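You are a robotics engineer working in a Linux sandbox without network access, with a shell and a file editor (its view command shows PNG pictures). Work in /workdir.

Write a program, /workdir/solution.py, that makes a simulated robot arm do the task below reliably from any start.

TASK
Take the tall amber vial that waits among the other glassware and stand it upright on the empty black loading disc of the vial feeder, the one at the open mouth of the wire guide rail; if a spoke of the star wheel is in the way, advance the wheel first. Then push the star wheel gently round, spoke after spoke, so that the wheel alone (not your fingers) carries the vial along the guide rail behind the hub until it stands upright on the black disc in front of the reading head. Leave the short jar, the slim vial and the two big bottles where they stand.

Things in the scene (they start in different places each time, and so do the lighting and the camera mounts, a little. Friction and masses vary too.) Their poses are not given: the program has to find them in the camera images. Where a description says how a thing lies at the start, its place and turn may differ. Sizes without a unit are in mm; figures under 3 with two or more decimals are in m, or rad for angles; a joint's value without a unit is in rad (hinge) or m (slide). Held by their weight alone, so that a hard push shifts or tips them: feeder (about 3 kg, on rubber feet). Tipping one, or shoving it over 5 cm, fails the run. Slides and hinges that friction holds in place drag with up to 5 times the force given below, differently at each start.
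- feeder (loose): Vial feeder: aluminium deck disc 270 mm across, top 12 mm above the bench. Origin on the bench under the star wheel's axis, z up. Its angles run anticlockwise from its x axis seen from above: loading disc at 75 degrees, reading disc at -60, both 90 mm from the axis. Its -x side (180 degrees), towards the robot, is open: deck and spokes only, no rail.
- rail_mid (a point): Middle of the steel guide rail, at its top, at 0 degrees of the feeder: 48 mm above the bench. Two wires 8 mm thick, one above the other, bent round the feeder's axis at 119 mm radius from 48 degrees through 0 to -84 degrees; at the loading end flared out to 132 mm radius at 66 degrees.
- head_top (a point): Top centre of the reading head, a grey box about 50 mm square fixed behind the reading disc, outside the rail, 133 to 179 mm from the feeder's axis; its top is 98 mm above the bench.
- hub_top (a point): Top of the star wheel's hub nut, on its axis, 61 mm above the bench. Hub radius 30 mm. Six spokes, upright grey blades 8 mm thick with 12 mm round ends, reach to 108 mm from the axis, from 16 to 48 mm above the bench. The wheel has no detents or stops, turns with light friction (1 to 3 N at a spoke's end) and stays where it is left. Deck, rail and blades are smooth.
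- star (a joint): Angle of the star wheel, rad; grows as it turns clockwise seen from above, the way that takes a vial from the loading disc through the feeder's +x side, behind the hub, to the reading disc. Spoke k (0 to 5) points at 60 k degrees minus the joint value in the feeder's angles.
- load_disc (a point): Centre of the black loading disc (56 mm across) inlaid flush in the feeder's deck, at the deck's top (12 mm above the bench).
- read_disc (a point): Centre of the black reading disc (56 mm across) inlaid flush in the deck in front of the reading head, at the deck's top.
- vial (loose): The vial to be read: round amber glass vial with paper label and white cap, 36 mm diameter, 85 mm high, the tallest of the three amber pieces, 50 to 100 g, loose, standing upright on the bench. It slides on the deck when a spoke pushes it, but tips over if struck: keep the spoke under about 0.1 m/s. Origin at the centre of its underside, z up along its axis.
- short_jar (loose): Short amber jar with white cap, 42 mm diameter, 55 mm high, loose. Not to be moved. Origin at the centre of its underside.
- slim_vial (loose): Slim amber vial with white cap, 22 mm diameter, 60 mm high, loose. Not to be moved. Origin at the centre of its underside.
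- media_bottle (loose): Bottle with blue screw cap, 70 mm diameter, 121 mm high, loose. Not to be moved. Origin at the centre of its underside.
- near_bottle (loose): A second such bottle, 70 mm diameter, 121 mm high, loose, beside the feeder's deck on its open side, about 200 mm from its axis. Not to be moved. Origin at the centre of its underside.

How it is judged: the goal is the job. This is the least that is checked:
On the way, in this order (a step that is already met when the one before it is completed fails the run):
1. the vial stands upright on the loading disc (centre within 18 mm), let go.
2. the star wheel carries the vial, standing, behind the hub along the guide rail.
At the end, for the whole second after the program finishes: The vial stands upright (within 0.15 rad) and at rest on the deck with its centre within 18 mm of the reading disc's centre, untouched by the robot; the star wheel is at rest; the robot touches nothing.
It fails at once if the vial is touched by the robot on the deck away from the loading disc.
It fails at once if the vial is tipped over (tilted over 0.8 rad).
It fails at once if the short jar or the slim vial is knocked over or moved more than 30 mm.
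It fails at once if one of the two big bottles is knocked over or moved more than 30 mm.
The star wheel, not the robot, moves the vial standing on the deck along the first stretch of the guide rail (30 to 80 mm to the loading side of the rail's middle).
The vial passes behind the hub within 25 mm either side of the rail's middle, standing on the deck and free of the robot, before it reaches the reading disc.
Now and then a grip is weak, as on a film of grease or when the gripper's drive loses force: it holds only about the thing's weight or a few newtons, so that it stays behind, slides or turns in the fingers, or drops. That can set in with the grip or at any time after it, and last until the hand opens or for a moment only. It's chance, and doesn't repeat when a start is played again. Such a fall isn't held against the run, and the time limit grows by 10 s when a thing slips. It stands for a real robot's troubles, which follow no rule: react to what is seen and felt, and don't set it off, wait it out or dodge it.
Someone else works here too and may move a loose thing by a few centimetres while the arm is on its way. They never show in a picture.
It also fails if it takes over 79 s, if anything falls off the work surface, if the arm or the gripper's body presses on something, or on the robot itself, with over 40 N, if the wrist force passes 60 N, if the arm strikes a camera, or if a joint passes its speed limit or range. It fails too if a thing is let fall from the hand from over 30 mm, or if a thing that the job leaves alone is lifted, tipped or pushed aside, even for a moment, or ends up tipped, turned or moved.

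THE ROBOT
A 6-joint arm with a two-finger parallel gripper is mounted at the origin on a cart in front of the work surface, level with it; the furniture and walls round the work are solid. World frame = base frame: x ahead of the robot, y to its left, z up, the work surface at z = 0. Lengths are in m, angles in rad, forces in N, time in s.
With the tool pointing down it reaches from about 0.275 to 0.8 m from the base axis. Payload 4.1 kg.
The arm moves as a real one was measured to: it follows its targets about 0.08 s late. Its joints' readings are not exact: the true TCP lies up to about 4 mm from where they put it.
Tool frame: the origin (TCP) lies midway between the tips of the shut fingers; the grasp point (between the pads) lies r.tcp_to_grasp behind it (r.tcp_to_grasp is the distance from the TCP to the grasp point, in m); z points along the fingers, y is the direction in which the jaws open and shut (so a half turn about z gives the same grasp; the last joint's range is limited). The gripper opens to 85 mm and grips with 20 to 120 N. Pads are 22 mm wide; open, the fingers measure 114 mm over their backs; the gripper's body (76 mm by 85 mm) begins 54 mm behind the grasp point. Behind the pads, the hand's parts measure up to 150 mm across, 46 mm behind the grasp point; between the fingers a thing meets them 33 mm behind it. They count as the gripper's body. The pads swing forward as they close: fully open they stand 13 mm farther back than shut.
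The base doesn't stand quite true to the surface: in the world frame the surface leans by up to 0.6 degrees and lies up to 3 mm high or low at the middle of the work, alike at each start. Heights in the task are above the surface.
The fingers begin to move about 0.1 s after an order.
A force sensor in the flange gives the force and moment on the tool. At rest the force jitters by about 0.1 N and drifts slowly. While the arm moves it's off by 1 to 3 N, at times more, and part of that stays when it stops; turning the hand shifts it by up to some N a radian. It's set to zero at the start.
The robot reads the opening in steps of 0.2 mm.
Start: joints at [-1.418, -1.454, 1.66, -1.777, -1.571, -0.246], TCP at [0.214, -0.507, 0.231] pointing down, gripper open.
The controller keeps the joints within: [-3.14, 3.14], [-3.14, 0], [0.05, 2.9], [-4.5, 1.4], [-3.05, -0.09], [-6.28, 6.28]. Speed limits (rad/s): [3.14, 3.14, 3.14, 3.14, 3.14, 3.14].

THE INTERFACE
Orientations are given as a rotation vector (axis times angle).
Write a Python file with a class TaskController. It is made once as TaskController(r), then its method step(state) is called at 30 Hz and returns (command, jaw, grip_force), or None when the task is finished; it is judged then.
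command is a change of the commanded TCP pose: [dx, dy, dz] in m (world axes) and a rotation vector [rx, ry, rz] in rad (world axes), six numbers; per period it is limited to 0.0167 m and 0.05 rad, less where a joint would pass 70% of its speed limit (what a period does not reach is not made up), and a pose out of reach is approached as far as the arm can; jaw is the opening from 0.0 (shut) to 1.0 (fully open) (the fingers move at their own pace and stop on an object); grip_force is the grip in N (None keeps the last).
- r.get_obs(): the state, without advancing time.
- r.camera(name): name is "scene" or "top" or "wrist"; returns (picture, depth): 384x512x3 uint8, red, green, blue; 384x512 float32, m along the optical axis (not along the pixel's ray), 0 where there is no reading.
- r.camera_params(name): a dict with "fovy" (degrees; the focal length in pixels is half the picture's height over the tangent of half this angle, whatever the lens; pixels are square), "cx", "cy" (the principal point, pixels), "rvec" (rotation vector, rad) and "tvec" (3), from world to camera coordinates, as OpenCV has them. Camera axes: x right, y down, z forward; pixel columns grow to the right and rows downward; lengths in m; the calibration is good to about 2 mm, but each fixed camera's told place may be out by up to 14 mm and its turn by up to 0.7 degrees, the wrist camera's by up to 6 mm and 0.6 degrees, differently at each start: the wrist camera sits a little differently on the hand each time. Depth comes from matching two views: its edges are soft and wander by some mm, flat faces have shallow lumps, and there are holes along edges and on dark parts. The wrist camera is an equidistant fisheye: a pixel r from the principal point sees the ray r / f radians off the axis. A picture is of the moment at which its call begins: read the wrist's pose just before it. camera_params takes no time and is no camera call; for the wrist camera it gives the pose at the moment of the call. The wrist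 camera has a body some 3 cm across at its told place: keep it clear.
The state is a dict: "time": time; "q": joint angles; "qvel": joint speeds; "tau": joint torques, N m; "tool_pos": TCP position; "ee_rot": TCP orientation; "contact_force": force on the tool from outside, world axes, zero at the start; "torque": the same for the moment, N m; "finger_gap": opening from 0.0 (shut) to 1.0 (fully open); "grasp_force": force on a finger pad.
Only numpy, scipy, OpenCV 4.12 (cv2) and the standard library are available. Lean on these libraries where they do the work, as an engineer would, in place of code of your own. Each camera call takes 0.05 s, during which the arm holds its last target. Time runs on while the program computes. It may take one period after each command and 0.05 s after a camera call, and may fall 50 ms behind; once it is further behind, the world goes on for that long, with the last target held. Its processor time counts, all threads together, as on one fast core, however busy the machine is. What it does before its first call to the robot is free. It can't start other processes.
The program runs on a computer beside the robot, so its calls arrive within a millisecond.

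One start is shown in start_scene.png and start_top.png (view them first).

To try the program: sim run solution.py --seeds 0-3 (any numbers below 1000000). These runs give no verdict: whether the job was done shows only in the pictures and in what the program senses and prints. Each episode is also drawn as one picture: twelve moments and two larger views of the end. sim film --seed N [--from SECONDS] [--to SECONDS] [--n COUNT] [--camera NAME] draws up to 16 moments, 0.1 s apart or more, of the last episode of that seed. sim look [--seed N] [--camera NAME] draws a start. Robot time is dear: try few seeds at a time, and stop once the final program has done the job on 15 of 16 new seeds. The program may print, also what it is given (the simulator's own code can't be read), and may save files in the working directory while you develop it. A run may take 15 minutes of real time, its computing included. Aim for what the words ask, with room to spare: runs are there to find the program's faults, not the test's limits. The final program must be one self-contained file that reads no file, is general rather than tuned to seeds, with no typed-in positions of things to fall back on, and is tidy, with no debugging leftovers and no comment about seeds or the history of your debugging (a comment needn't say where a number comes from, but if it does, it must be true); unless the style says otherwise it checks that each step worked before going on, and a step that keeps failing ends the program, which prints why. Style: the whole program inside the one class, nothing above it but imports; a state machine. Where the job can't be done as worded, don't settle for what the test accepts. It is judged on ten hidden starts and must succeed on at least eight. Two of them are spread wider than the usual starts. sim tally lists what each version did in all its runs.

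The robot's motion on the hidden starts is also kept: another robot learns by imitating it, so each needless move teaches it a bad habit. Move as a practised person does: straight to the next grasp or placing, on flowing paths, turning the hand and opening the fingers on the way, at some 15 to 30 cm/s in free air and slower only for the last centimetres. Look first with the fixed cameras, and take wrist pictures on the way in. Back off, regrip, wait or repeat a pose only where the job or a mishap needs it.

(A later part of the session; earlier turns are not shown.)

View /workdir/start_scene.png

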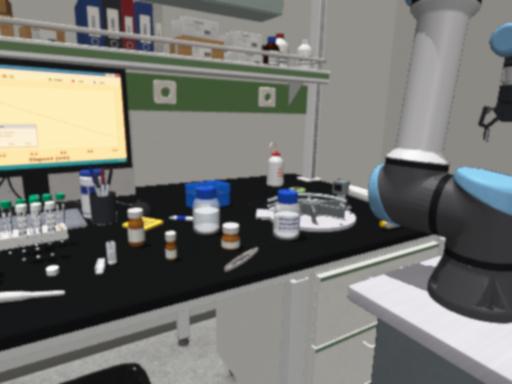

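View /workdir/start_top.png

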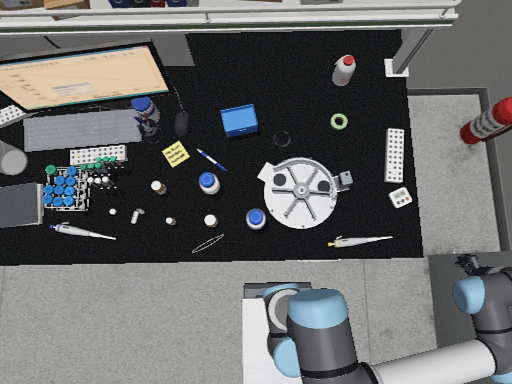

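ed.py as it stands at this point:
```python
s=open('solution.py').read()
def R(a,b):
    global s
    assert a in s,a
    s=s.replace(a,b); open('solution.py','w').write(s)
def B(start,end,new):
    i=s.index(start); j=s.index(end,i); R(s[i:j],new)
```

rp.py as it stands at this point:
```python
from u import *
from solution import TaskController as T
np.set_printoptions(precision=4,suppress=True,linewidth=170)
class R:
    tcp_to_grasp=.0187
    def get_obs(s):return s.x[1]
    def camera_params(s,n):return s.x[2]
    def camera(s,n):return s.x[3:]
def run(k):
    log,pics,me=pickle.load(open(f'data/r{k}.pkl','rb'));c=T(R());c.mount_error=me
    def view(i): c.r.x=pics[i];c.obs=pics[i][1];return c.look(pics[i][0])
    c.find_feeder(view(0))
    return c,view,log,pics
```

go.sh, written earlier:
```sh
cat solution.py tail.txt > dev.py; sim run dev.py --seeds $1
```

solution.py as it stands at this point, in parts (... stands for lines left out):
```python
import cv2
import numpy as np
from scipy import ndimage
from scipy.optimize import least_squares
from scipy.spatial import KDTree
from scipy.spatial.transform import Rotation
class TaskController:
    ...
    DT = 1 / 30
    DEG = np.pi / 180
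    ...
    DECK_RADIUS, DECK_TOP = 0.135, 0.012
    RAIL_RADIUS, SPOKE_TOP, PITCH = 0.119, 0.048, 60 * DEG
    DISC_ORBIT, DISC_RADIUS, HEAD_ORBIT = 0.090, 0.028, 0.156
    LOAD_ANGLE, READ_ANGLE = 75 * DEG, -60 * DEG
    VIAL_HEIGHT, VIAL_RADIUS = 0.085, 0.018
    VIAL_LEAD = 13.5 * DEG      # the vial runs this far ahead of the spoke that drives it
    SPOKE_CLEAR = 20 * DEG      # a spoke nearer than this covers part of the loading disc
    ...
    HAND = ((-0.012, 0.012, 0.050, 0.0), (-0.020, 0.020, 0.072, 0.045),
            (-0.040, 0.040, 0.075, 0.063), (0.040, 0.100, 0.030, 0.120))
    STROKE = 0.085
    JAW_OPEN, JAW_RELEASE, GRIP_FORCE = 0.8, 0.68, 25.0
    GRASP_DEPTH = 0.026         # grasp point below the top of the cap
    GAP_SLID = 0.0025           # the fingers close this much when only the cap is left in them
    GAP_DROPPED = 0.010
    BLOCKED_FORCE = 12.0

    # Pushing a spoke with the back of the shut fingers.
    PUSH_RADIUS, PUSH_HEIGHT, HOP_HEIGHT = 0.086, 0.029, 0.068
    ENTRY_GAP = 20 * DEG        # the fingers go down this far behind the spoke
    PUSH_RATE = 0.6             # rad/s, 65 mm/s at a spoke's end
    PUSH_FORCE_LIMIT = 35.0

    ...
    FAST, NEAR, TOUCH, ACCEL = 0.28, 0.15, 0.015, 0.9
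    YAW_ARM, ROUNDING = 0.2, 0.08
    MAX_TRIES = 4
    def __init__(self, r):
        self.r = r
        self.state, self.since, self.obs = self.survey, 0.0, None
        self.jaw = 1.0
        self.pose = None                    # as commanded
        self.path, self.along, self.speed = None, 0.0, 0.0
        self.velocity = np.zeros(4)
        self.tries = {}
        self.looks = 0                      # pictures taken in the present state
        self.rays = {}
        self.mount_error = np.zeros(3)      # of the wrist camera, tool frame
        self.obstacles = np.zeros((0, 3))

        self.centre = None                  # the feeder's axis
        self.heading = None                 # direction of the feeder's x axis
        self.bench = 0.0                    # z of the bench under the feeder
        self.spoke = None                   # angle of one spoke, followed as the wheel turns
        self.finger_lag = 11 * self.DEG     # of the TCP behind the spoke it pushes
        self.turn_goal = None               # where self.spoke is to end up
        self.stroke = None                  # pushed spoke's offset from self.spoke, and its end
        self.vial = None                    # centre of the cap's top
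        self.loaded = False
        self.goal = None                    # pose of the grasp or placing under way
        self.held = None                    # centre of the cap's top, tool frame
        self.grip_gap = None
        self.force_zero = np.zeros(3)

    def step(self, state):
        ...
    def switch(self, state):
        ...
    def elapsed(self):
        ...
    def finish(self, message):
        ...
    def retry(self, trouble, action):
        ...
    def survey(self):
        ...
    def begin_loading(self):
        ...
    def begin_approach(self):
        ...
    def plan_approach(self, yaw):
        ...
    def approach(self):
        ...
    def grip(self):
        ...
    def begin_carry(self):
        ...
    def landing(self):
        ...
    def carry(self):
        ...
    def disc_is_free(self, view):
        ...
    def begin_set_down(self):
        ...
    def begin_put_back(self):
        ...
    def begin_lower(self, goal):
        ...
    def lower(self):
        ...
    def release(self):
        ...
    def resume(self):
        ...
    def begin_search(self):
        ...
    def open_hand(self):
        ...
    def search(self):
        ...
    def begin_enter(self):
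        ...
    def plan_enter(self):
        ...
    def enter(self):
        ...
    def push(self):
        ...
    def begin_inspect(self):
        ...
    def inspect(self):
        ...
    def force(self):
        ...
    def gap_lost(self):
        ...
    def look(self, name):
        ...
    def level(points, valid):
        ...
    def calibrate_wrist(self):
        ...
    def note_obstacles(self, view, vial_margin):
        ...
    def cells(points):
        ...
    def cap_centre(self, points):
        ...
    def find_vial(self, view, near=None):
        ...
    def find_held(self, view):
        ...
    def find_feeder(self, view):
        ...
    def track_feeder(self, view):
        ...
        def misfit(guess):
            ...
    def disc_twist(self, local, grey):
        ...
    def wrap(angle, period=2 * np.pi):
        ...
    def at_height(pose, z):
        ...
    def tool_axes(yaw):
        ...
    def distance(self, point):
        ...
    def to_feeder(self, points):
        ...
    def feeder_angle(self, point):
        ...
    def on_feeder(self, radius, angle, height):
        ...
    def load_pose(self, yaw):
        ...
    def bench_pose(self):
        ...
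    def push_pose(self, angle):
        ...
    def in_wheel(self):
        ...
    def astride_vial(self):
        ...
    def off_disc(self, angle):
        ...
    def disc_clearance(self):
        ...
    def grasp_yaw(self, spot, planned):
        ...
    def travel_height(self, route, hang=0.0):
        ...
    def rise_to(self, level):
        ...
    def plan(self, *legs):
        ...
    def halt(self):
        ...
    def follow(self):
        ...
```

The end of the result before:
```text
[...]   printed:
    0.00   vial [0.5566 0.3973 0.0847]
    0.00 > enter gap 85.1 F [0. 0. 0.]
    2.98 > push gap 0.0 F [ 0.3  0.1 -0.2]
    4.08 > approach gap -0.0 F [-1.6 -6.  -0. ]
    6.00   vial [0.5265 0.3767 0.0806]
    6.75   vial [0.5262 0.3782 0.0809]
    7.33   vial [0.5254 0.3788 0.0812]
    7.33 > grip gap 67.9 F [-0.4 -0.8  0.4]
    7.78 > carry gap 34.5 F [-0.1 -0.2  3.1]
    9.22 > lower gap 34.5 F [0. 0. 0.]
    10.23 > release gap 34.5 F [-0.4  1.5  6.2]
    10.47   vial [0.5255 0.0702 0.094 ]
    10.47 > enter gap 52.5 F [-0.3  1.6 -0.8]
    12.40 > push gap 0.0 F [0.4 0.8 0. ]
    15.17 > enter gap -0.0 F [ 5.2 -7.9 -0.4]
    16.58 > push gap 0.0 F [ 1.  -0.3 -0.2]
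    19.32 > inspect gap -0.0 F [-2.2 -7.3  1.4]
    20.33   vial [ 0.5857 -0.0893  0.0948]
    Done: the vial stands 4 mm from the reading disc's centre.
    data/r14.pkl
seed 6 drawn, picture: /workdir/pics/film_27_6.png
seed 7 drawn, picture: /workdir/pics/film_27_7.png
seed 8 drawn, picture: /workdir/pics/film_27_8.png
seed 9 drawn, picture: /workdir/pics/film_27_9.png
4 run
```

```bash
cd /workdir; sed -n 95,400p solution.py
```

```bash
cd /workdir; sh go.sh 100-107 > o1.txt; grep -E '^seed.*ran|peaks|Try|Giv|Done|pkl|rror|fail' o1.txt | sed 's/peaks.*limit)//' | cut -c1-250
```

```text
        self.state, self.since, self.looks = state, self.obs["time"], 0

    def elapsed(self):
        return self.obs["time"] - self.since

    def finish(self, message):
        print(message)
        self.state = None

    def retry(self, trouble, action):
        """Run action, or end the program if this trouble keeps coming back."""
        self.tries[trouble] = self.tries.get(trouble, 0) + 1
        if self.tries[trouble] >= self.MAX_TRIES:
            self.finish(f"Giving up: {trouble}.")
        else:
            print(f"Trying again: {trouble}.")
            action()

    # ------------------------------------------------------------------ states: survey

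    def survey(self):
        """Find the feeder, the vial and the obstacles with the top camera."""
        view = self.look("top")
        self.vial = self.find_vial(view) if self.find_feeder(view) else None
        if self.vial is None:
            return self.retry("the top camera does not show the vial and the feeder",
                              lambda: self.switch(self.survey))
        self.note_obstacles(view, 0.04)
        self.calibrate_wrist()
        self.begin_loading()

    def begin_loading(self):
        """Fetch the vial, after advancing the wheel if a spoke is in the way."""
        if self.disc_clearance() >= self.SPOKE_CLEAR:
            return self.begin_approach()
        pocket_edge = self.LOAD_ANGLE + self.PITCH / 2
        self.turn_goal = self.spoke - (self.spoke - pocket_edge) % self.PITCH
        self.begin_enter()

    # ------------------------------------------------------------------ states: loading

    def begin_approach(self):
        self.plan_approach(self.pose[3] if self.distance(self.vial) < 0.1 else None)
        self.switch(self.approach)

    def plan_approach(self, yaw):
        spot = self.vial - [0, 0, self.GRASP_DEPTH + self.r.tcp_to_grasp]
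        self.goal = np.append(spot, self.grasp_yaw(spot, yaw))
        if self.distance(spot) < 0.008 and abs(self.goal[3] - self.pose[3]) < 0.1:
            level = min(self.pose[2], self.vial[2])
        else:
            hover = self.vial[2] + np.clip(1.5 * self.distance(spot) - 0.02, 0.012, 0.075)
            level = max(hover, self.travel_height([self.pose, self.goal]))
        self.plan(*self.rise_to(level), (self.at_height(self.goal, level), self.FAST),
                  (self.goal, self.NEAR))

    def approach(self):
        """Go to the vial, correcting the aim with wrist pictures on the way in."""
        if self.obs["tool_pos"][2] > self.bench + self.HOP_HEIGHT:
            self.jaw = self.JAW_OPEN
        distance, above = self.distance(self.goal), self.pose[2] - self.vial[2]
        last_look = self.looks < 2 and distance < 0.008 and above < 0.025
        if last_look or (self.looks == 0 and distance < 0.09 and above > 0.03):
            view = self.look("wrist")
            seen = self.find_vial(view, self.vial)
            self.looks = 2 if last_look else 1
            self.force_zero = self.obs["contact_force"]
            if seen is not None:
                if self.distance(seen) > 0.012:
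                    self.looks = 1
                self.vial = seen
                self.note_obstacles(view, 0.025)
                self.plan_approach(self.goal[3])
            elif last_look:
                self.retry("the vial is not where it was seen", self.begin_search)
        elif self.looks == 2 and self.force()[2] > self.BLOCKED_FORCE:
            self.retry("the fingers are blocked on the way to the vial", self.begin_search)
        elif self.path is None:
            seen = self.find_vial(self.look("wrist"), self.vial)
            if seen is None or self.distance(seen) > 0.008:
                return self.retry("the vial is not between the fingers", self.begin_search)
            self.jaw = 0.0
            self.switch(self.grip)

    def grip(self):
        """Shut the fingers and check that the vial is between them."""
        gap = self.obs["finger_gap"] * self.STROKE
        stopped = self.grip_gap is not None and abs(gap - self.grip_gap) < 0.0003
        self.grip_gap = gap
        fits = abs(gap - 2 * self.VIAL_RADIUS) < 0.007
        if fits and stopped and (self.obs["grasp_force"] > 10 or self.elapsed() > 1.0):
            self.held = self.find_held(self.look("wrist"))
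            if self.held is None:
                return self.retry("the vial is not seen in the hand", self.begin_search)
            self.begin_carry()
        elif self.elapsed() > 1.5:
            self.retry("the fingers missed the vial", self.begin_search)

    def begin_carry(self):
        """Carry the vial over the loading disc, round tall things or over them."""
        yaw = np.clip(self.pose[3], self.heading - 45 * self.DEG, self.heading + 5 * self.DEG)
        self.goal = self.load_pose(yaw)
        hang = self.VIAL_HEIGHT + self.held[2]
        line = self.goal - self.pose
        side = np.array([-line[1], line[0], 0, 0])
        routes = []
        for bow in (0, 0.1, -0.1, 0.2, -0.2, 0.3, -0.3):
            via = self.pose + line / 2 + bow * side
            level = max(self.travel_height([self.pose, via, self.goal], hang),
                        self.bench + self.SPOKE_TOP + hang + 0.018)
            routes.append((2 * self.distance(via) + 3 * level, level, via))
        _, level, via = min(routes, key=lambda route: route[0])
        self.plan(*self.rise_to(level), (self.at_height(via, level), self.FAST),
                  (self.at_height(self.goal, level), self.FAST), *self.landing())
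        self.switch(self.carry)

    def landing(self):
        """The last legs of a placing: slow down just above the goal and feel for the ground."""
        return ((self.at_height(self.goal, self.goal[2] + 0.0025), self.NEAR),
                (self.at_height(self.goal, self.goal[2] - 0.005), self.TOUCH))

    def carry(self):
        """Watch the grip all the way, and look at the feeder before going down."""
        lift = self.obs["tool_pos"][2] - self.held[2] - self.vial[2]
        if self.gap_lost() > self.GAP_DROPPED:
            self.retry("the vial slipped out of the hand", self.begin_search)
        elif self.gap_lost() > self.GAP_SLID:
            self.retry("the vial slides in the fingers", self.begin_set_down)
        elif self.looks == 0 and lift > 0.015:
            self.looks = 1
            held = self.find_held(self.look("wrist"))
            if held is None or np.linalg.norm(held - self.held) > 0.004:
                self.retry("the vial slides in the fingers", self.begin_set_down)
        elif self.looks == 1 and self.distance(self.goal) < 0.06:
            view = self.look("wrist")
            held = self.find_held(view)
            if held is None or abs(held[0] - self.held[0]) > 0.004:
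                self.retry("the vial has turned in the fingers", self.begin_put_back)
            elif not self.disc_is_free(view):
                self.retry("the loading disc is not seen to be free", self.begin_put_back)
            else:
                self.held = held
                self.begin_lower(self.load_pose(self.goal[3]))

    def disc_is_free(self, view):
        return self.track_feeder(view) and self.disc_clearance() > self.SPOKE_CLEAR - 3 * self.DEG

    def begin_set_down(self):
        """Stand a sliding vial on the nearest safe place: the loading disc or free bench."""
        self.halt()
        view = self.look("wrist")
        held = self.find_held(view)
        if held is None:
            return self.begin_put_back()
        self.held = held
        spot = self.bench_pose()
        if self.distance(self.goal) < self.distance(spot) and self.disc_is_free(view):
            spot = self.load_pose(self.pose[3])
        self.begin_lower(spot)

    def begin_put_back(self):
        self.halt()
        self.begin_lower(self.bench_pose())

    def begin_lower(self, goal):
        self.goal = goal
        level = min(self.pose[2], self.obs["tool_pos"][2])
        if self.distance(goal) > 0.01:
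            hang = self.VIAL_HEIGHT + self.held[2]
            level = max(level - 0.3 * self.distance(goal), self.travel_height([self.pose, goal], hang))
        self.plan(*self.rise_to(level), (self.at_height(goal, level), self.FAST), *self.landing())
        self.force_zero = self.obs["contact_force"]
        self.switch(self.lower)

    def lower(self):
        """Go down until the ground takes the vial's weight."""
        above = self.obs["tool_pos"][2] - self.goal[2]
        if self.distance(self.goal) > 0.002:
            self.force_zero = self.obs["contact_force"]
        if self.gap_lost() > self.GAP_DROPPED:
            return self.retry("the vial slipped out of the hand", self.begin_search)
        if self.path is not None and self.force()[2] < (4 if above < 0.004 else self.BLOCKED_FORCE):
            return
        self.halt()
        if above > 0.004:
            held = self.find_held(self.look("wrist"))
            if held is not None and above - (held[2] - self.held[2]) > 0.012:
                self.held = held
                return self.retry("something is under the vial", self.begin_put_back)
        self.jaw = self.JAW_RELEASE
        self.switch(self.release)

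    def release(self):
        """Open the fingers and see where the vial stands."""
        if self.obs["finger_gap"] < self.JAW_RELEASE - 0.1 and self.elapsed() < 1.0:
            return
        view = self.look("wrist")
        seen = self.find_vial(view, self.pose)
        if seen is None:
            return self.retry("the vial does not stand where it was put", self.begin_search)
        self.vial = seen
        self.resume()

    def resume(self):
        """Go on from wherever the vial has been seen standing."""
        if self.off_disc(self.LOAD_ANGLE) < 0.014:
            self.loaded = True
            self.spoke = self.LOAD_ANGLE + (self.spoke - self.LOAD_ANGLE) % self.PITCH
            self.turn_goal = self.READ_ANGLE + self.VIAL_LEAD
            self.begin_enter()
        elif (self.off_disc(self.LOAD_ANGLE) > self.DISC_RADIUS
              and np.linalg.norm(self.vial[:2] - self.centre) < self.DECK_RADIUS):
            self.finish("Giving up: the vial is on the deck where the robot may not touch it.")
        else:
            self.begin_loading()

    def begin_search(self):
        self.jaw = self.JAW_OPEN
        self.halt()
        self.switch(self.open_hand)

    def open_hand(self):
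        if self.obs["finger_gap"] > self.JAW_RELEASE or self.elapsed() > 1.0:
            self.plan((self.at_height(self.pose, 0.2), self.FAST))
            self.switch(self.search)

    def search(self):
        """Rise and look for a lost vial."""
        if self.path is not None:
            return
        for camera in ("wrist", "top"):
            seen = self.find_vial(self.look(camera))
            if seen is not None:
                self.vial = seen
                return self.resume()
        aside = self.pose - [0, 0.12, 0, 0]
        self.retry("the vial is not seen standing anywhere", lambda: self.plan((aside, self.FAST)))

    # ------------------------------------------------------------------ states: the wheel

    def begin_enter(self):
        """Choose the spoke whose stroke lies most nearly in the middle of the open side."""
        remaining = self.spoke - self.turn_goal
        turn = remaining / np.ceil(remaining / (95 * self.DEG))
        offset = self.PITCH * np.round((np.pi + turn / 2 - self.spoke) / self.PITCH)
        self.stroke = (offset, self.spoke + offset - turn)
        self.plan_enter()
        self.switch(self.enter)
        if self.in_wheel():
            self.looks = 1      # the picture that ended the last stroke is still good

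    def plan_enter(self):
        self.goal = self.push_pose(self.spoke + self.stroke[0] + self.ENTRY_GAP)
        level, legs = self.bench + self.HOP_HEIGHT, []
        if self.astride_vial():
            level = max(self.vial[2] + 0.03, self.travel_height([self.pose, self.goal]))
            legs = [(self.at_height(self.pose, max(self.pose[2], self.vial[2] - 0.025)), self.FAST)]
        elif self.distance(self.goal) < 0.08 and not self.in_wheel():
            level = max(level, self.pose[2] - 0.02)
        elif not self.in_wheel():
            level = max(self.vial[2] + 0.025, self.travel_height([self.pose, self.goal]))
        self.plan(*legs, *self.rise_to(level), (self.at_height(self.goal, level), self.FAST),
                  (self.goal, self.NEAR))

    def enter(self):
        """Shut the fingers on the way and dip them in behind the spoke."""
        if not self.astride_vial():
            self.jaw = 0.0
        if self.distance(self.goal) > 0.02 or self.pose[2] > self.bench + self.HOP_HEIGHT:
            self.force_zero = self.obs["contact_force"]
        if self.looks == 0 and self.distance(self.goal) < 0.05:
            if not self.track_feeder(self.look("wrist")):
                return self.retry("the feeder is not seen", self.begin_inspect)
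            self.looks = 1
            entry = self.push_pose(self.spoke + self.stroke[0] + self.ENTRY_GAP)
            if np.linalg.norm(entry[:3] - self.goal[:3]) > 0.002:
                self.plan_enter()
        elif self.looks == 1 and self.force()[2] > self.BLOCKED_FORCE:
            self.retry("the fingers are blocked on the way into the wheel", self.begin_inspect)
        elif self.looks == 1 and np.linalg.norm((self.pose - self.goal)[:3]) < 0.012:
            start, end = self.feeder_angle(self.goal), self.stroke[1] + self.finger_lag
            count = int(abs(start - end) / (5 * self.DEG)) + 2
            speed = self.PUSH_RATE * np.hypot(self.PUSH_RADIUS, self.YAW_ARM)
            self.plan(*[(self.push_pose(a), speed) for a in np.linspace(start, end, count)[1:]])
            self.switch(self.push)

    def push(self):
        """Sweep the spoke round, then check that the wheel came along."""
        if np.linalg.norm(self.force()) > self.PUSH_FORCE_LIMIT:
            return self.retry("the wheel is jammed", self.begin_inspect)
        if self.path is not None or np.abs(self.obs["qvel"]).max() > 0.05:
            return
        finger = self.feeder_angle(self.obs["tool_pos"])
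        self.spoke = finger - self.finger_lag - self.stroke[0]
        seen = self.track_feeder(self.look("wrist"))
        lag = self.feeder_angle(self.obs["tool_pos"]) - self.spoke - self.stroke[0]
        if not seen or abs(lag - self.finger_lag) > 6 * self.DEG:
            return self.retry("the wheel did not follow the fingers", self.begin_inspect)
        self.finger_lag = lag
        if not self.loaded:
            self.begin_loading()
        elif self.spoke - self.turn_goal > 10 * self.DEG:
            self.begin_enter()
        else:
            self.begin_inspect()
```

```text
seed 100: ran (20.35 s)
  : {'wrist_N': 11.05, 'joint_speed': 0.49}
    Done: the vial stands 5 mm from the reading disc's centre.
    data/r18.pkl
seed 101: ran (18.58 s)
  : {'wrist_N': 12.99, 'joint_speed': 0.47}
    Done: the vial stands 4 mm from the reading disc's centre.
    data/r15.pkl
seed 102: ran (22.9 s)
  : {'wrist_N': 13.61, 'joint_speed': 0.46}; upsets: ['vial was moved 26 mm at 6.0 s']
    Done: the vial stands 5 mm from the reading disc's centre.
    data/r16.pkl
seed 103: ran (23.15 s)
  : {'wrist_N': 12.21, 'joint_speed': 0.44}; upsets: ['vial was moved 18 mm at 6.4 s']
    Done: the vial stands 5 mm from the reading disc's centre.
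    data/r17.pkl
seed 104: ran (17.55 s)
  : {'wrist_N': 14.68, 'joint_speed': 0.49}
    Done: the vial stands 4 mm from the reading disc's centre.
    data/r19.pkl
seed 105: ran (23.58 s)
  : {'wrist_N': 14.25, 'joint_speed': 0.46}; upsets: ['vial was moved 29 mm at 6.9 s']
    Done: the vial stands 4 mm from the reading disc's centre.
    data/r22.pkl
seed 106: ran (19.52 s)
  : {'wrist_N': 13.63, 'joint_speed': 0.46}
    Done: the vial stands 5 mm from the reading disc's centre.
    data/r20.pkl
seed 107: ran (20.58 s)
  : {'wrist_N': 12.38, 'joint_speed': 0.45}
    Done: the vial stands 4 mm from the reading disc's centre.
    data/r21.pkl
```

```bash
cd /workdir; python3 - <<'E'
from ed import R,B
R('''        self.halt()
        view = self.look("wrist")
        held = self.find_held(view)
        if held is None:
            return self.begin_put_back()
        self.held = held
        spot = self.bench_pose()
        if self.distance(self.goal) < self.distance(spot) and self.disc_is_free(view):
''','''        self.halt()
        self.grip_gap -= self.gap_lost()
        view = self.look("wrist")
        held = self.find_held(view)
        if held is None:
            return self.begin_put_back()
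        self.held = held
        spot, disc = self.bench_pose(), self.load_pose(self.pose[3])
        if self.distance(disc) < self.distance(spot) and self.disc_is_free(view):
''')
R('''        if self.path is not None and self.force()[2] < (4 if''','''        if self.gap_lost() > self.GAP_SLID and above > 0.01:
            return self.retry("the vial slides in the fingers", self.begin_set_down)
        if self.path is not None and self.force()[2] < (4 if''')
R('''        expected = self.on_feeder(self.DISC_ORBIT, self.spoke - self.VIAL_LEAD, 0.0)
        seen = self.find_vial(view, expected)
''','''        seen = self.find_vial(view, self.centre)
''')
R('''        short = self.wrap(self.feeder_angle(seen)) - self.READ_ANGLE
        if short > 5 * self.DEG:
''','''        angle = self.wrap(self.feeder_angle(seen))
        short = angle - self.READ_ANGLE
        if short > 5 * self.DEG:
            self.spoke = angle + (self.spoke - angle) % self.PITCH
''')
R("MAX_TRIES = 4","MAX_TRIES = 6")
R('''        aside = self.pose - [0, 0.12, 0, 0]
        self.retry("the vial is not seen standing anywhere", lambda: self.plan((aside, self.FAST)))
''','''        clear_of_view = self.at_height(self.push_pose(np.pi), self.pose[2])
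        self.retry("the vial is not seen standing anywhere",
                   lambda: self.plan((clear_of_view, self.FAST)))
''')
E
cat > inj.txt <<'E'

B2 = TaskController
class TaskController(B2):
    used=False; on=False
    def step(s,st):
        name=s.state.__name__
        if not s.used and name=='carry':
            if MODE=='behind' or (MODE=='drop' and st['tool_pos'][2]>.048) or (MODE=='slide' and s.distance(s.vial)>.12) or (MODE=='late' and s.distance(s.goal)<.075):
                s.used=s.on=True; s.t0=st['time']
        if s.on and s.jaw>0: s.on=False
        if s.on:
            st=dict(st)
            if MODE in('slide','late'): st['finger_gap']-=.04
            if MODE=='drop' and st['time']-s.t0>.3: st['finger_gap']=.1
        o=B2.step(s,st)
        if o and MODE=='behind' and not s.used and s.state.__name__=='carry': return o[0],.45,o[2]
        if o and s.on and MODE in('behind','drop'): return o[0],.45,o[2]
        return o
E
for m in behind:6 drop:3 slide:4 late:11; do (cat solution.py tail.txt; echo "MODE='${m%:*}'"; cat inj.txt) > dev_inj.py; echo == $m; sim run dev_inj.py --seeds ${m#*:} | grep -v 'feeder' | cut -c1-200; done
```

```text
== behind:6
seed 6: ran (21.25 s)
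  peaks (forces smoothed over 0.04 s; joint_speed as a share of its limit): {'wrist_N': 13.92, 'joint_speed': 0.47}
  printed:
    0.00   vial [0.3833 0.3574 0.0864]
    0.00 > approach gap 85.1 F [0. 0. 0.]
    3.17   vial [0.3871 0.3599 0.0817]
    3.88   vial [0.3874 0.361  0.0819]
    4.47   vial [0.3876 0.361  0.0822]
    4.47 > grip gap 67.9 F [-0.2 -1.2 -0.6]
    4.92   held [-0.     -0.0003 -0.0447]
    4.92 > carry gap 34.5 F [-0.8 -1.3  3.1]
    5.20   held [-0.     -0.0006 -0.0296]
    Trying again: the vial slides in the fingers.
    5.20   held [-0.0003 -0.0001 -0.0212]
    5.20 > lower gap 38.2 F [0. 0. 0.]
    6.03 > release gap 38.2 F [0.5 1.1 1.5]
    6.27   vial [0.387  0.361  0.0822]
    6.27 > approach gap 51.4 F [0.4 0.5 2.1]
    6.35   vial [0.3873 0.3614 0.0822]
    6.73   vial [0.3872 0.3609 0.0823]
    6.73 > grip gap 57.9 F [-0.1 -0.  -0.7]
    7.12   held [-0.      0.0001 -0.0445]
    7.12 > carry gap 34.3 F [-0.6  0.3  2.3]
    7.40   held [-0.0001 -0.0002 -0.0445]
    8.98   held [-0.0002 -0.0003 -0.0445]
    8.98 > lower gap 34.3 F [0. 0. 0.]
    9.97 > release gap 34.3 F [-3.2  2.7  9.6]
    10.20   vial [ 0.589  -0.0233  0.0946]
    10.20 > enter gap 52.5 F [-1.5  1.3  0.6]
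    12.13 > push gap 0.0 F [ 1.5  0.2 -0.6]
    14.83 > enter gap -0.0 F [ 2.5 -4.7 -1. ]
    16.25 > push gap 0.0 F [-0.5 -1.   0.9]
    18.88 > inspect gap -0.0 F [-2.  -3.6  0.4]
    19.90   vial [ 0.5945 -0.1936  0.0942]
    Done: the vial stands 5 mm from the reading disc's centre.
    data/r23.pkl
seed 6 drawn, picture: /workdir/pics/film_36_6.png
1 run
== drop:3
seed 3: ran (21.38 s)
  peaks (forces smoothed over 0.04 s; joint_speed as a share of its limit): {'wrist_N': 12.19, 'joint_speed': 0.45}; upsets: ['vial was moved 25 mm at 2.2 s']
  printed:
    0.00   vial [0.4346 0.1748 0.0858]
    0.00 > approach gap 85.1 F [0. 0. 0.]
    2.63   vial [0.4235 0.201  0.0813]
    3.38   vial [0.4234 0.2015 0.0813]
    4.00   vial [0.4234 0.2018 0.0817]
    4.00 > grip gap 67.9 F [ 1.2  0.3 -0.3]
    4.45   held [ 0.0005 -0.0005 -0.0449]
    4.45 > carry gap 34.5 F [0.6 0.2 3.1]
    4.73   held [ 0.     -0.0005 -0.0449]
    Trying again: the vial slipped out of the hand.
    5.05 > open_hand gap 8.5 F [ 0.3  1.6 -0.1]
    5.35 > search gap 61.0 F [ 1.   1.1 -1. ]
    6.02   vial [0.4157 0.2042 0.0823]
    6.02 > approach gap 67.9 F [ 0.7  0.9 -0.1]
    6.10   vial [0.428  0.203  0.0814]
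    6.65   vial [0.4227 0.1994 0.082 ]
    7.30   vial [0.4277 0.2011 0.0821]
    7.30 > grip gap 67.9 F [-0.4 -1.2  0.2]
    7.75   held [ 0.0038 -0.0001 -0.0443]
    7.75 > carry gap 34.3 F [-0.6 -1.7  3.2]
    8.07   held [ 0.0038  0.0002 -0.0443]
    8.92   held [ 0.0041 -0.0001 -0.0442]
    8.92 > lower gap 34.3 F [0. 0. 0.]
    9.77 > release gap 34.3 F [-2.4  1.3  8.2]
    10.00   vial [ 0.5324 -0.0129  0.0941]
    10.00 > enter gap 52.5 F [-1.   0.6  0.2]
    12.00 > push gap 0.0 F [0.7 0.5 0.2]
    14.83 > enter gap -0.0 F [ 1.1 -2.3  0.2]
    16.25 > push gap 0.0 F [ 0.9 -0.9  2.7]
    19.02 > inspect gap -0.0 F [-0.1 -1.3  0.4]
    20.03   vial [ 0.5718 -0.1815  0.0934]
    Done: the vial stands 4 mm from the reading disc's centre.
    data/r24.pkl
seed 3 drawn, picture: /workdir/pics/film_37_3.png
1 run
== slide:4
seed 4: ran (21.98 s)
  peaks (forces smoothed over 0.04 s; joint_speed as a share of its limit): {'wrist_N': 13.73, 'joint_speed': 0.47}
  printed:
    0.00   vial [0.578  0.4063 0.0839]
    0.00 > approach gap 85.1 F [0. 0. 0.]
    3.57   vial [0.5878 0.4004 0.0798]
    4.28   vial [0.589  0.4019 0.08  ]
    4.87   vial [0.589  0.4024 0.0801]
    4.87 > grip gap 67.9 F [-0.   0.7  1. ]
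    5.32   held [ 0.0002 -0.0002 -0.0446]
    5.32 > carry gap 34.5 F [-0.2  0.1  3.1]
    5.60   held [ 0.0003 -0.0001 -0.0446]
    Trying again: the vial slides in the fingers.
    6.25   held [ 0.0004 -0.0002 -0.0446]
    6.25 > lower gap 31.1 F [0. 0. 0.]
    7.10 > release gap 31.1 F [-0.9 -1.1  9.3]
    7.33   vial [0.6204 0.2822 0.0802]
    7.33 > approach gap 52.5 F [ 1.3 -0.2  1.2]
    7.42   vial [0.6205 0.2824 0.0801]
    7.53   vial [0.6206 0.2827 0.0801]
    7.53 > grip gap 57.9 F [-0.3  0.  -0.3]
    7.88   held [ 0.     -0.0003 -0.0445]
    7.88 > carry gap 34.5 F [ 0.9  0.1 -0.9]
    8.20   held [ 0.0002 -0.0003 -0.0445]
    9.35   held [-0.0001 -0.0003 -0.0446]
    9.35 > lower gap 34.5 F [0. 0. 0.]
    10.40 > release gap 34.5 F [-2.3  2.5  9.7]
    10.63   vial [ 0.6264 -0.0518  0.0931]
    10.63 > enter gap 52.5 F [-0.4  1.5 -1. ]
    12.60 > push gap 0.0 F [-0.4  1.6 -0.1]
    15.43 > enter gap -0.0 F [-5.8 -3.   0.2]
    16.85 > push gap 0.0 F [ 0.5 -0.5  0.7]
    19.62 > inspect gap -0.0 F [-5.7 -0.3 -0.6]
    20.63   vial [ 0.596  -0.221   0.0934]
    Done: the vial stands 5 mm from the reading disc's centre.
    data/r25.pkl
seed 4 drawn, picture: /workdir/pics/film_38_4.png
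1 run
== late:11
seed 11: ran (21.08 s)
  peaks (forces smoothed over 0.04 s; joint_speed as a share of its limit): {'wrist_N': 13.68, 'joint_speed': 0.48}
  printed:
    0.00   vial [0.5335 0.2413 0.0841]
    0.00 > approach gap 85.1 F [0. 0. 0.]
    2.90   vial [0.5513 0.2356 0.0792]
    3.62   vial [0.5523 0.2373 0.0808]
    4.20   vial [0.5521 0.2383 0.0813]
    4.20 > grip gap 67.9 F [-0.9  1.  -2. ]
    4.65   held [-0.     -0.0003 -0.045 ]
    4.65 > carry gap 34.5 F [-0.4  0.4  1.6]
    4.93   held [-0.0004 -0.0005 -0.045 ]
    Trying again: the vial slides in the fingers.
    5.68   held [-0.0004  0.0001 -0.0404]
    5.68 > lower gap 30.7 F [0. 0. 0.]
    6.67 > release gap 30.7 F [-0.1 -0.4  6.1]
    6.90   vial [0.5686 0.1499 0.0814]
    6.90 > approach gap 52.0 F [-0.1 -0.9 -0.2]
    6.98   vial [0.5687 0.1501 0.0814]
    7.17   vial [0.5688 0.1499 0.0814]
    7.17 > grip gap 57.9 F [-0.9 -0.1  0.3]
    7.52   held [-0.     -0.0003 -0.0445]
    7.52 > carry gap 34.5 F [-0.2 -0.4  2.4]
    7.80   held [ 0.0002 -0.0001 -0.0445]
    8.32   held [ 0.0001 -0.0002 -0.0445]
    8.32 > lower gap 34.5 F [0. 0. 0.]
    9.40 > release gap 34.5 F [-2.6  1.7  9.5]
    9.63   vial [0.6101 0.0139 0.0939]
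    9.63 > enter gap 52.5 F [-0.6  1.3 -1.1]
    11.63 > push gap 0.0 F [1.4 0.9 0.9]
    14.47 > enter gap -0.0 F [-3.6 -2.9 -0. ]
    15.88 > push gap 0.0 F [ 0.2 -0.5  1.9]
    18.72 > inspect gap -0.0 F [-3.3 -1.  -0.3]
    19.73   vial [ 0.5705 -0.1525  0.094 ]
    Done: the vial stands 5 mm from the reading disc's centre.
    data/r26.pkl
seed 11 drawn, picture: /workdir/pics/film_39_11.png
1 run
```

```bash
cd /workdir; grep held o1.txt | awk '{print $NF}' | sort | uniq -c; python3 - <<'E'
from rp import *
for k in range(1,27):
    log,pics,me=pickle.load(open(f'data/r{k}.pkl','rb'))
    g=[l[0]['grasp_force'] for l in log if l[2] in('carry','lower')];print(k,round(min(g),1),end=' | ')
print()
for st,p,s,t in log:
    if 4.6<st['time']<6.8: print(round(st['time'],2),s,st['tool_pos'],round(st['finger_gap']*85,1),round(st['grasp_force'],1),st['contact_force'].round(1))
E
```

```text
      2 -0.0446]
      5 -0.0447]
     13 -0.0448]
      4 -0.0449]
1 29.9 | 2 29.9 | 3 30.0 | 4 29.9 | 5 29.8 | 6 30.0 | 7 30.0 | 8 29.6 | 9 29.9 | 10 30.0 | 11 24.7 | 12 24.7 | 13 25.0 | 14 25.0 | 15 25.9 | 16 24.9 | 17 25.0 | 18 24.7 | 19 24.8 | 20 24.8 | 21 25.9 | 22 25.6 | 23 0.0 | 24 0.0 | 25 25.3 | 26 4.8 | 
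4.62 grip [0.5525 0.2374 0.0363] 34.5 25.2 [ 1.4 -0.   2.5]
4.65 carry [0.5525 0.2374 0.0363] 34.5 25.2 [ 1.3 -0.2  2.6]
4.73 carry [0.5525 0.2373 0.0363] 34.5 25.1 [ 1.6 -0.1  1.8]
4.77 carry [0.5523 0.2373 0.0366] 34.5 25.0 [ 0.8  0.4 -1.2]
4.8 carry [0.5521 0.2373 0.0375] 34.5 25.0 [ 1.4  0.5 -1.1]
4.83 carry [0.552  0.2373 0.0394] 34.5 25.0 [ 0.8  0.6 -1.9]
4.87 carry [0.552  0.2373 0.0424] 34.5 25.0 [ 1.4 -0.1 -1.7]
4.9 carry [0.552  0.2373 0.0464] 34.5 25.0 [ 0.5  0.6 -2.3]
4.93 carry [0.552  0.2373 0.0514] 34.5 25.0 [ 1.6 -0.3 -2.2]
5.02 carry [0.5527 0.2374 0.0632] 35.3 8.8 [ 1.7 -0.7 -0.8]
5.05 carry [0.5522 0.2372 0.0669] 35.3 4.8 [ 0.7 -0.4 -3.4]
5.08 carry [0.552  0.2368 0.0725] 34.1 28.8 [-0.5  0.1 -2.1]
5.12 carry [0.5523 0.2359 0.079 ] 34.1 28.4 [0.2 1.9 0.3]
5.15 carry [0.5529 0.2338 0.0854] 34.1 28.4 [0.8 2.6 1.1]
5.18 carry [0.5536 0.2306 0.091 ] 34.1 28.4 [0.5 2.4 0.7]
5.22 carry [0.5545 0.2262 0.0957] 34.1 28.4 [ 0.8  2.1 -0.6]
5.25 carry [0.5556 0.2204 0.0996] 34.1 28.4 [0.7 1.7 0.9]
5.28 carry [0.5568 0.2134 0.1026] 34.1 28.4 [1.2 1.5 0.5]
5.32 carry [0.5583 0.2052 0.1048] 34.1 28.4 [0.1 1.2 0.2]
5.35 carry [0.5599 0.1964 0.1062] 34.1 28.4 [1.2 1.5 0.7]
5.38 carry [0.5615 0.1873 0.1069] 34.1 28.4 [0.9 0.7 0.7]
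5.42 carry [0.5632 0.1781 0.1071] 34.1 28.4 [ 1.   0.5 -0.1]
5.45 carry [0.5647 0.1689 0.1071] 34.1 28.4 [ 1.5  0.3 -0.3]
5.48 carry [0.5664 0.1597 0.1071] 34.1 28.4 [ 2.   0.8 -0.7]
5.52 carry [0.568  0.1504 0.1071] 34.1 28.4 [ 1.7  1.3 -0.5]
5.55 carry [0.5696 0.1412 0.1071] 34.1 28.4 [ 1.4  1.4 -0.2]
5.58 carry [0.5713 0.132  0.1071] 34.1 28.4 [1.1 0.2 0.3]
5.62 carry [0.5729 0.1229 0.107 ] 34.1 28.4 [ 1.   1.2 -0.3]
5.65 carry [0.5746 0.1137 0.107 ] 34.1 28.4 [ 1.3  1.1 -1.4]
5.68 lower [0.5762 0.1045 0.107 ] 30.7 28.4 [ 0.9 -0.  -1.6]
5.77 lower [0.5791 0.088  0.1069] 30.7 28.4 [ 1.5 -4.1 -0.4]
5.8 lower [0.5793 0.0869 0.1068] 30.7 28.4 [ 1.5 -2.1 -0.1]
5.83 lower [0.5792 0.0876 0.1066] 30.7 28.4 [ 1.4 -1.5 -0.1]
5.87 lower [0.5789 0.0894 0.1061] 30.7 28.4 [ 2.1 -1.9  0.4]
5.9 lower [0.5784 0.0923 0.1054] 30.7 28.4 [ 1.9 -1.3  0.5]
5.93 lower [0.5777 0.0962 0.1044] 30.7 28.4 [ 2.2 -1.3  0.6]
5.97 lower [0.5769 0.1011 0.1033] 30.7 28.4 [ 1.4 -1.5 -0.3]
6.0 lower [0.5759 0.1069 0.1018] 30.7 28.4 [ 1.6 -1.4 -0.4]
6.03 lower [0.5748 0.1136 0.1001] 30.7 28.4 [ 1.2 -2.  -0.8]
6.07 lower [0.5736 0.1209 0.0979] 30.7 28.4 [ 1.1 -0.1  1.1]
6.1 lower [0.5724 0.1279 0.0952] 30.7 28.4 [0.3 0.2 1. ]
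6.13 lower [0.5713 0.1341 0.0921] 30.7 28.4 [1.4 1.6 0.6]
6.17 lower [0.5704 0.1391 0.0886] 30.7 28.4 [1.1 1.1 0.3]
6.2 lower [0.5697 0.143  0.0848] 30.7 28.4 [0.6 1.1 0.5]
6.23 lower [0.5692 0.1458 0.0806] 30.7 28.4 [ 1.5  0.4 -0. ]
6.27 lower [0.5689 0.1477 0.0761] 30.7 28.4 [0.8 0.9 0.3]
6.3 lower [0.5687 0.1488 0.0713] 30.7 28.4 [ 1.4  0.3 -0.5]
6.33 lower [0.5686 0.1493 0.0663] 30.7 28.4 [ 1.7 -0.5 -1. ]
6.37 lower [0.5685 0.1494 0.0613] 30.7 28.4 [ 1.1 -0.2  0.3]
6.4 lower [0.5685 0.1494 0.0563] 30.7 28.4 [ 1.5  0.  -0.6]
6.43 lower [0.5684 0.1494 0.0518] 30.7 28.4 [ 1.2  0.7 -1.7]
6.47 lower [0.5683 0.1493 0.0481] 30.7 28.4 [ 0.8  0.3 -2.1]
6.5 lower [0.5682 0.1493 0.0453] 30.7 28.4 [ 0.3  0.6 -1.7]
6.53 lower [0.5683 0.1493 0.0436] 30.7 28.4 [ 1.  -0.1 -1.1]
6.57 lower [0.5683 0.1493 0.0425] 30.7 28.4 [ 0.7  0.1 -0.3]
6.6 lower [0.5683 0.1492 0.0418] 30.7 28.4 [ 0.9  0.5 -0.2]
6.63 lower [0.5684 0.1493 0.0413] 30.7 28.4 [1.1 0.9 0.2]
6.67 release [0.5685 0.1493 0.0409] 30.7 29.0 [1.1 0.7 6.4]
6.7 release [0.5688 0.1493 0.0408] 34.1 29.5 [-1.6 -0.2 11.8]
6.73 release [0.5689 0.1493 0.0408] 34.1 29.5 [-0.9  0.5 11.5]
6.77 release [0.569  0.1493 0.0408] 34.1 29.4 [-1.3 -0.1 11. ]
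```

```bash
cd /workdir; python3 - <<'E'
from ed import R,B
R('''        if fits and stopped and (self.obs["grasp_force"] > 10 or self.elapsed() > 1.0):
''','''        if fits and stopped and self.obs["grasp_force"] > self.FIRM_GRIP:
''')
R('''        elif self.elapsed() > 1.5:
            self.retry("the fingers missed''','''        elif fits and self.elapsed() > 0.8:
            self.retry("the grip is weak", self.begin_release)
        elif self.elapsed() > 1.5:
            self.retry("the fingers missed''')
R('''        self.jaw = self.JAW_RELEASE
        self.switch(self.release)
''','''        self.begin_release()

    def begin_release(self):
        self.jaw = self.JAW_RELEASE
        self.switch(self.release)
''')
R('''- self.vial[2]
        if self.gap_lost() > self.GAP_DROPPED:''','''- self.vial[2]
        self.weak_periods = 0 if self.obs["grasp_force"] > self.FIRM_GRIP else self.weak_periods + 1
        if self.gap_lost() > self.GAP_DROPPED:''')
R('''        elif self.looks == 0 and lift > 0.015:''','''        elif self.weak_periods >= 3:
            self.retry("the grip is weak", self.begin_set_down)
        elif self.looks == 0 and lift > 0.015:''')
R("    BLOCKED_FORCE = 12.0\n","    FIRM_GRIP, BLOCKED_FORCE = 10.0, 12.0\n")
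R("        self.grip_gap = None\n","        self.grip_gap, self.weak_periods = None, 0\n")
E
sim run solution.py --seeds 200-207 | sed 's/peaks.*limit)//' | cut -c1-250
```

```text
seed 200: ran (19.45 s)
  : {'wrist_N': 13.52, 'joint_speed': 0.47}
  printed:
    Done: the vial stands 5 mm from the reading disc's centre.
seed 201: ran (21.45 s)
  : {'wrist_N': 11.43, 'joint_speed': 0.46}
  printed:
    Done: the vial stands 4 mm from the reading disc's centre.
seed 202: ran (21.22 s)
  : {'wrist_N': 12.48, 'joint_speed': 0.45}
  printed:
    Done: the vial stands 4 mm from the reading disc's centre.
seed 203: ran (22.42 s)
  : {'wrist_N': 15.19, 'joint_speed': 0.48}; upsets: ['vial was moved 23 mm at 6.7 s']
  printed:
    Done: the vial stands 5 mm from the reading disc's centre.
seed 204: ran (19.22 s)
  : {'wrist_N': 14.35, 'joint_speed': 0.48}
  printed:
    Done: the vial stands 5 mm from the reading disc's centre.
seed 205: ran (18.68 s)
  : {'wrist_N': 13.2, 'joint_speed': 0.47}; upsets: ['vial was moved 21 mm at 2.5 s']
  printed:
    Done: the vial stands 5 mm from the reading disc's centre.
seed 206: ran (23.37 s)
  : {'wrist_N': 12.44, 'joint_speed': 0.47}; upsets: ['vial was moved 22 mm at 6.2 s']
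  printed:
    Done: the vial stands 5 mm from the reading disc's centre.
seed 207: ran (20.88 s)
  : {'wrist_N': 11.3, 'joint_speed': 0.46}; upsets: ['vial was moved 16 mm at 3.4 s']
  printed:
    Done: the vial stands 5 mm from the reading disc's centre.
seed 200 drawn, picture: /workdir/pics/film_47_200.png
seed 201 drawn, picture: /workdir/pics/film_47_201.png
seed 202 drawn, picture: /workdir/pics/film_47_202.png
seed 203 drawn, picture: /workdir/pics/film_47_203.png
seed 204 drawn, picture: /workdir/pics/film_47_204.png
seed 205 drawn, picture: /workdir/pics/film_47_205.png
seed 206 drawn, picture: /workdir/pics/film_47_206.png
seed 207 drawn, picture: /workdir/pics/film_47_207.png
8 run
```

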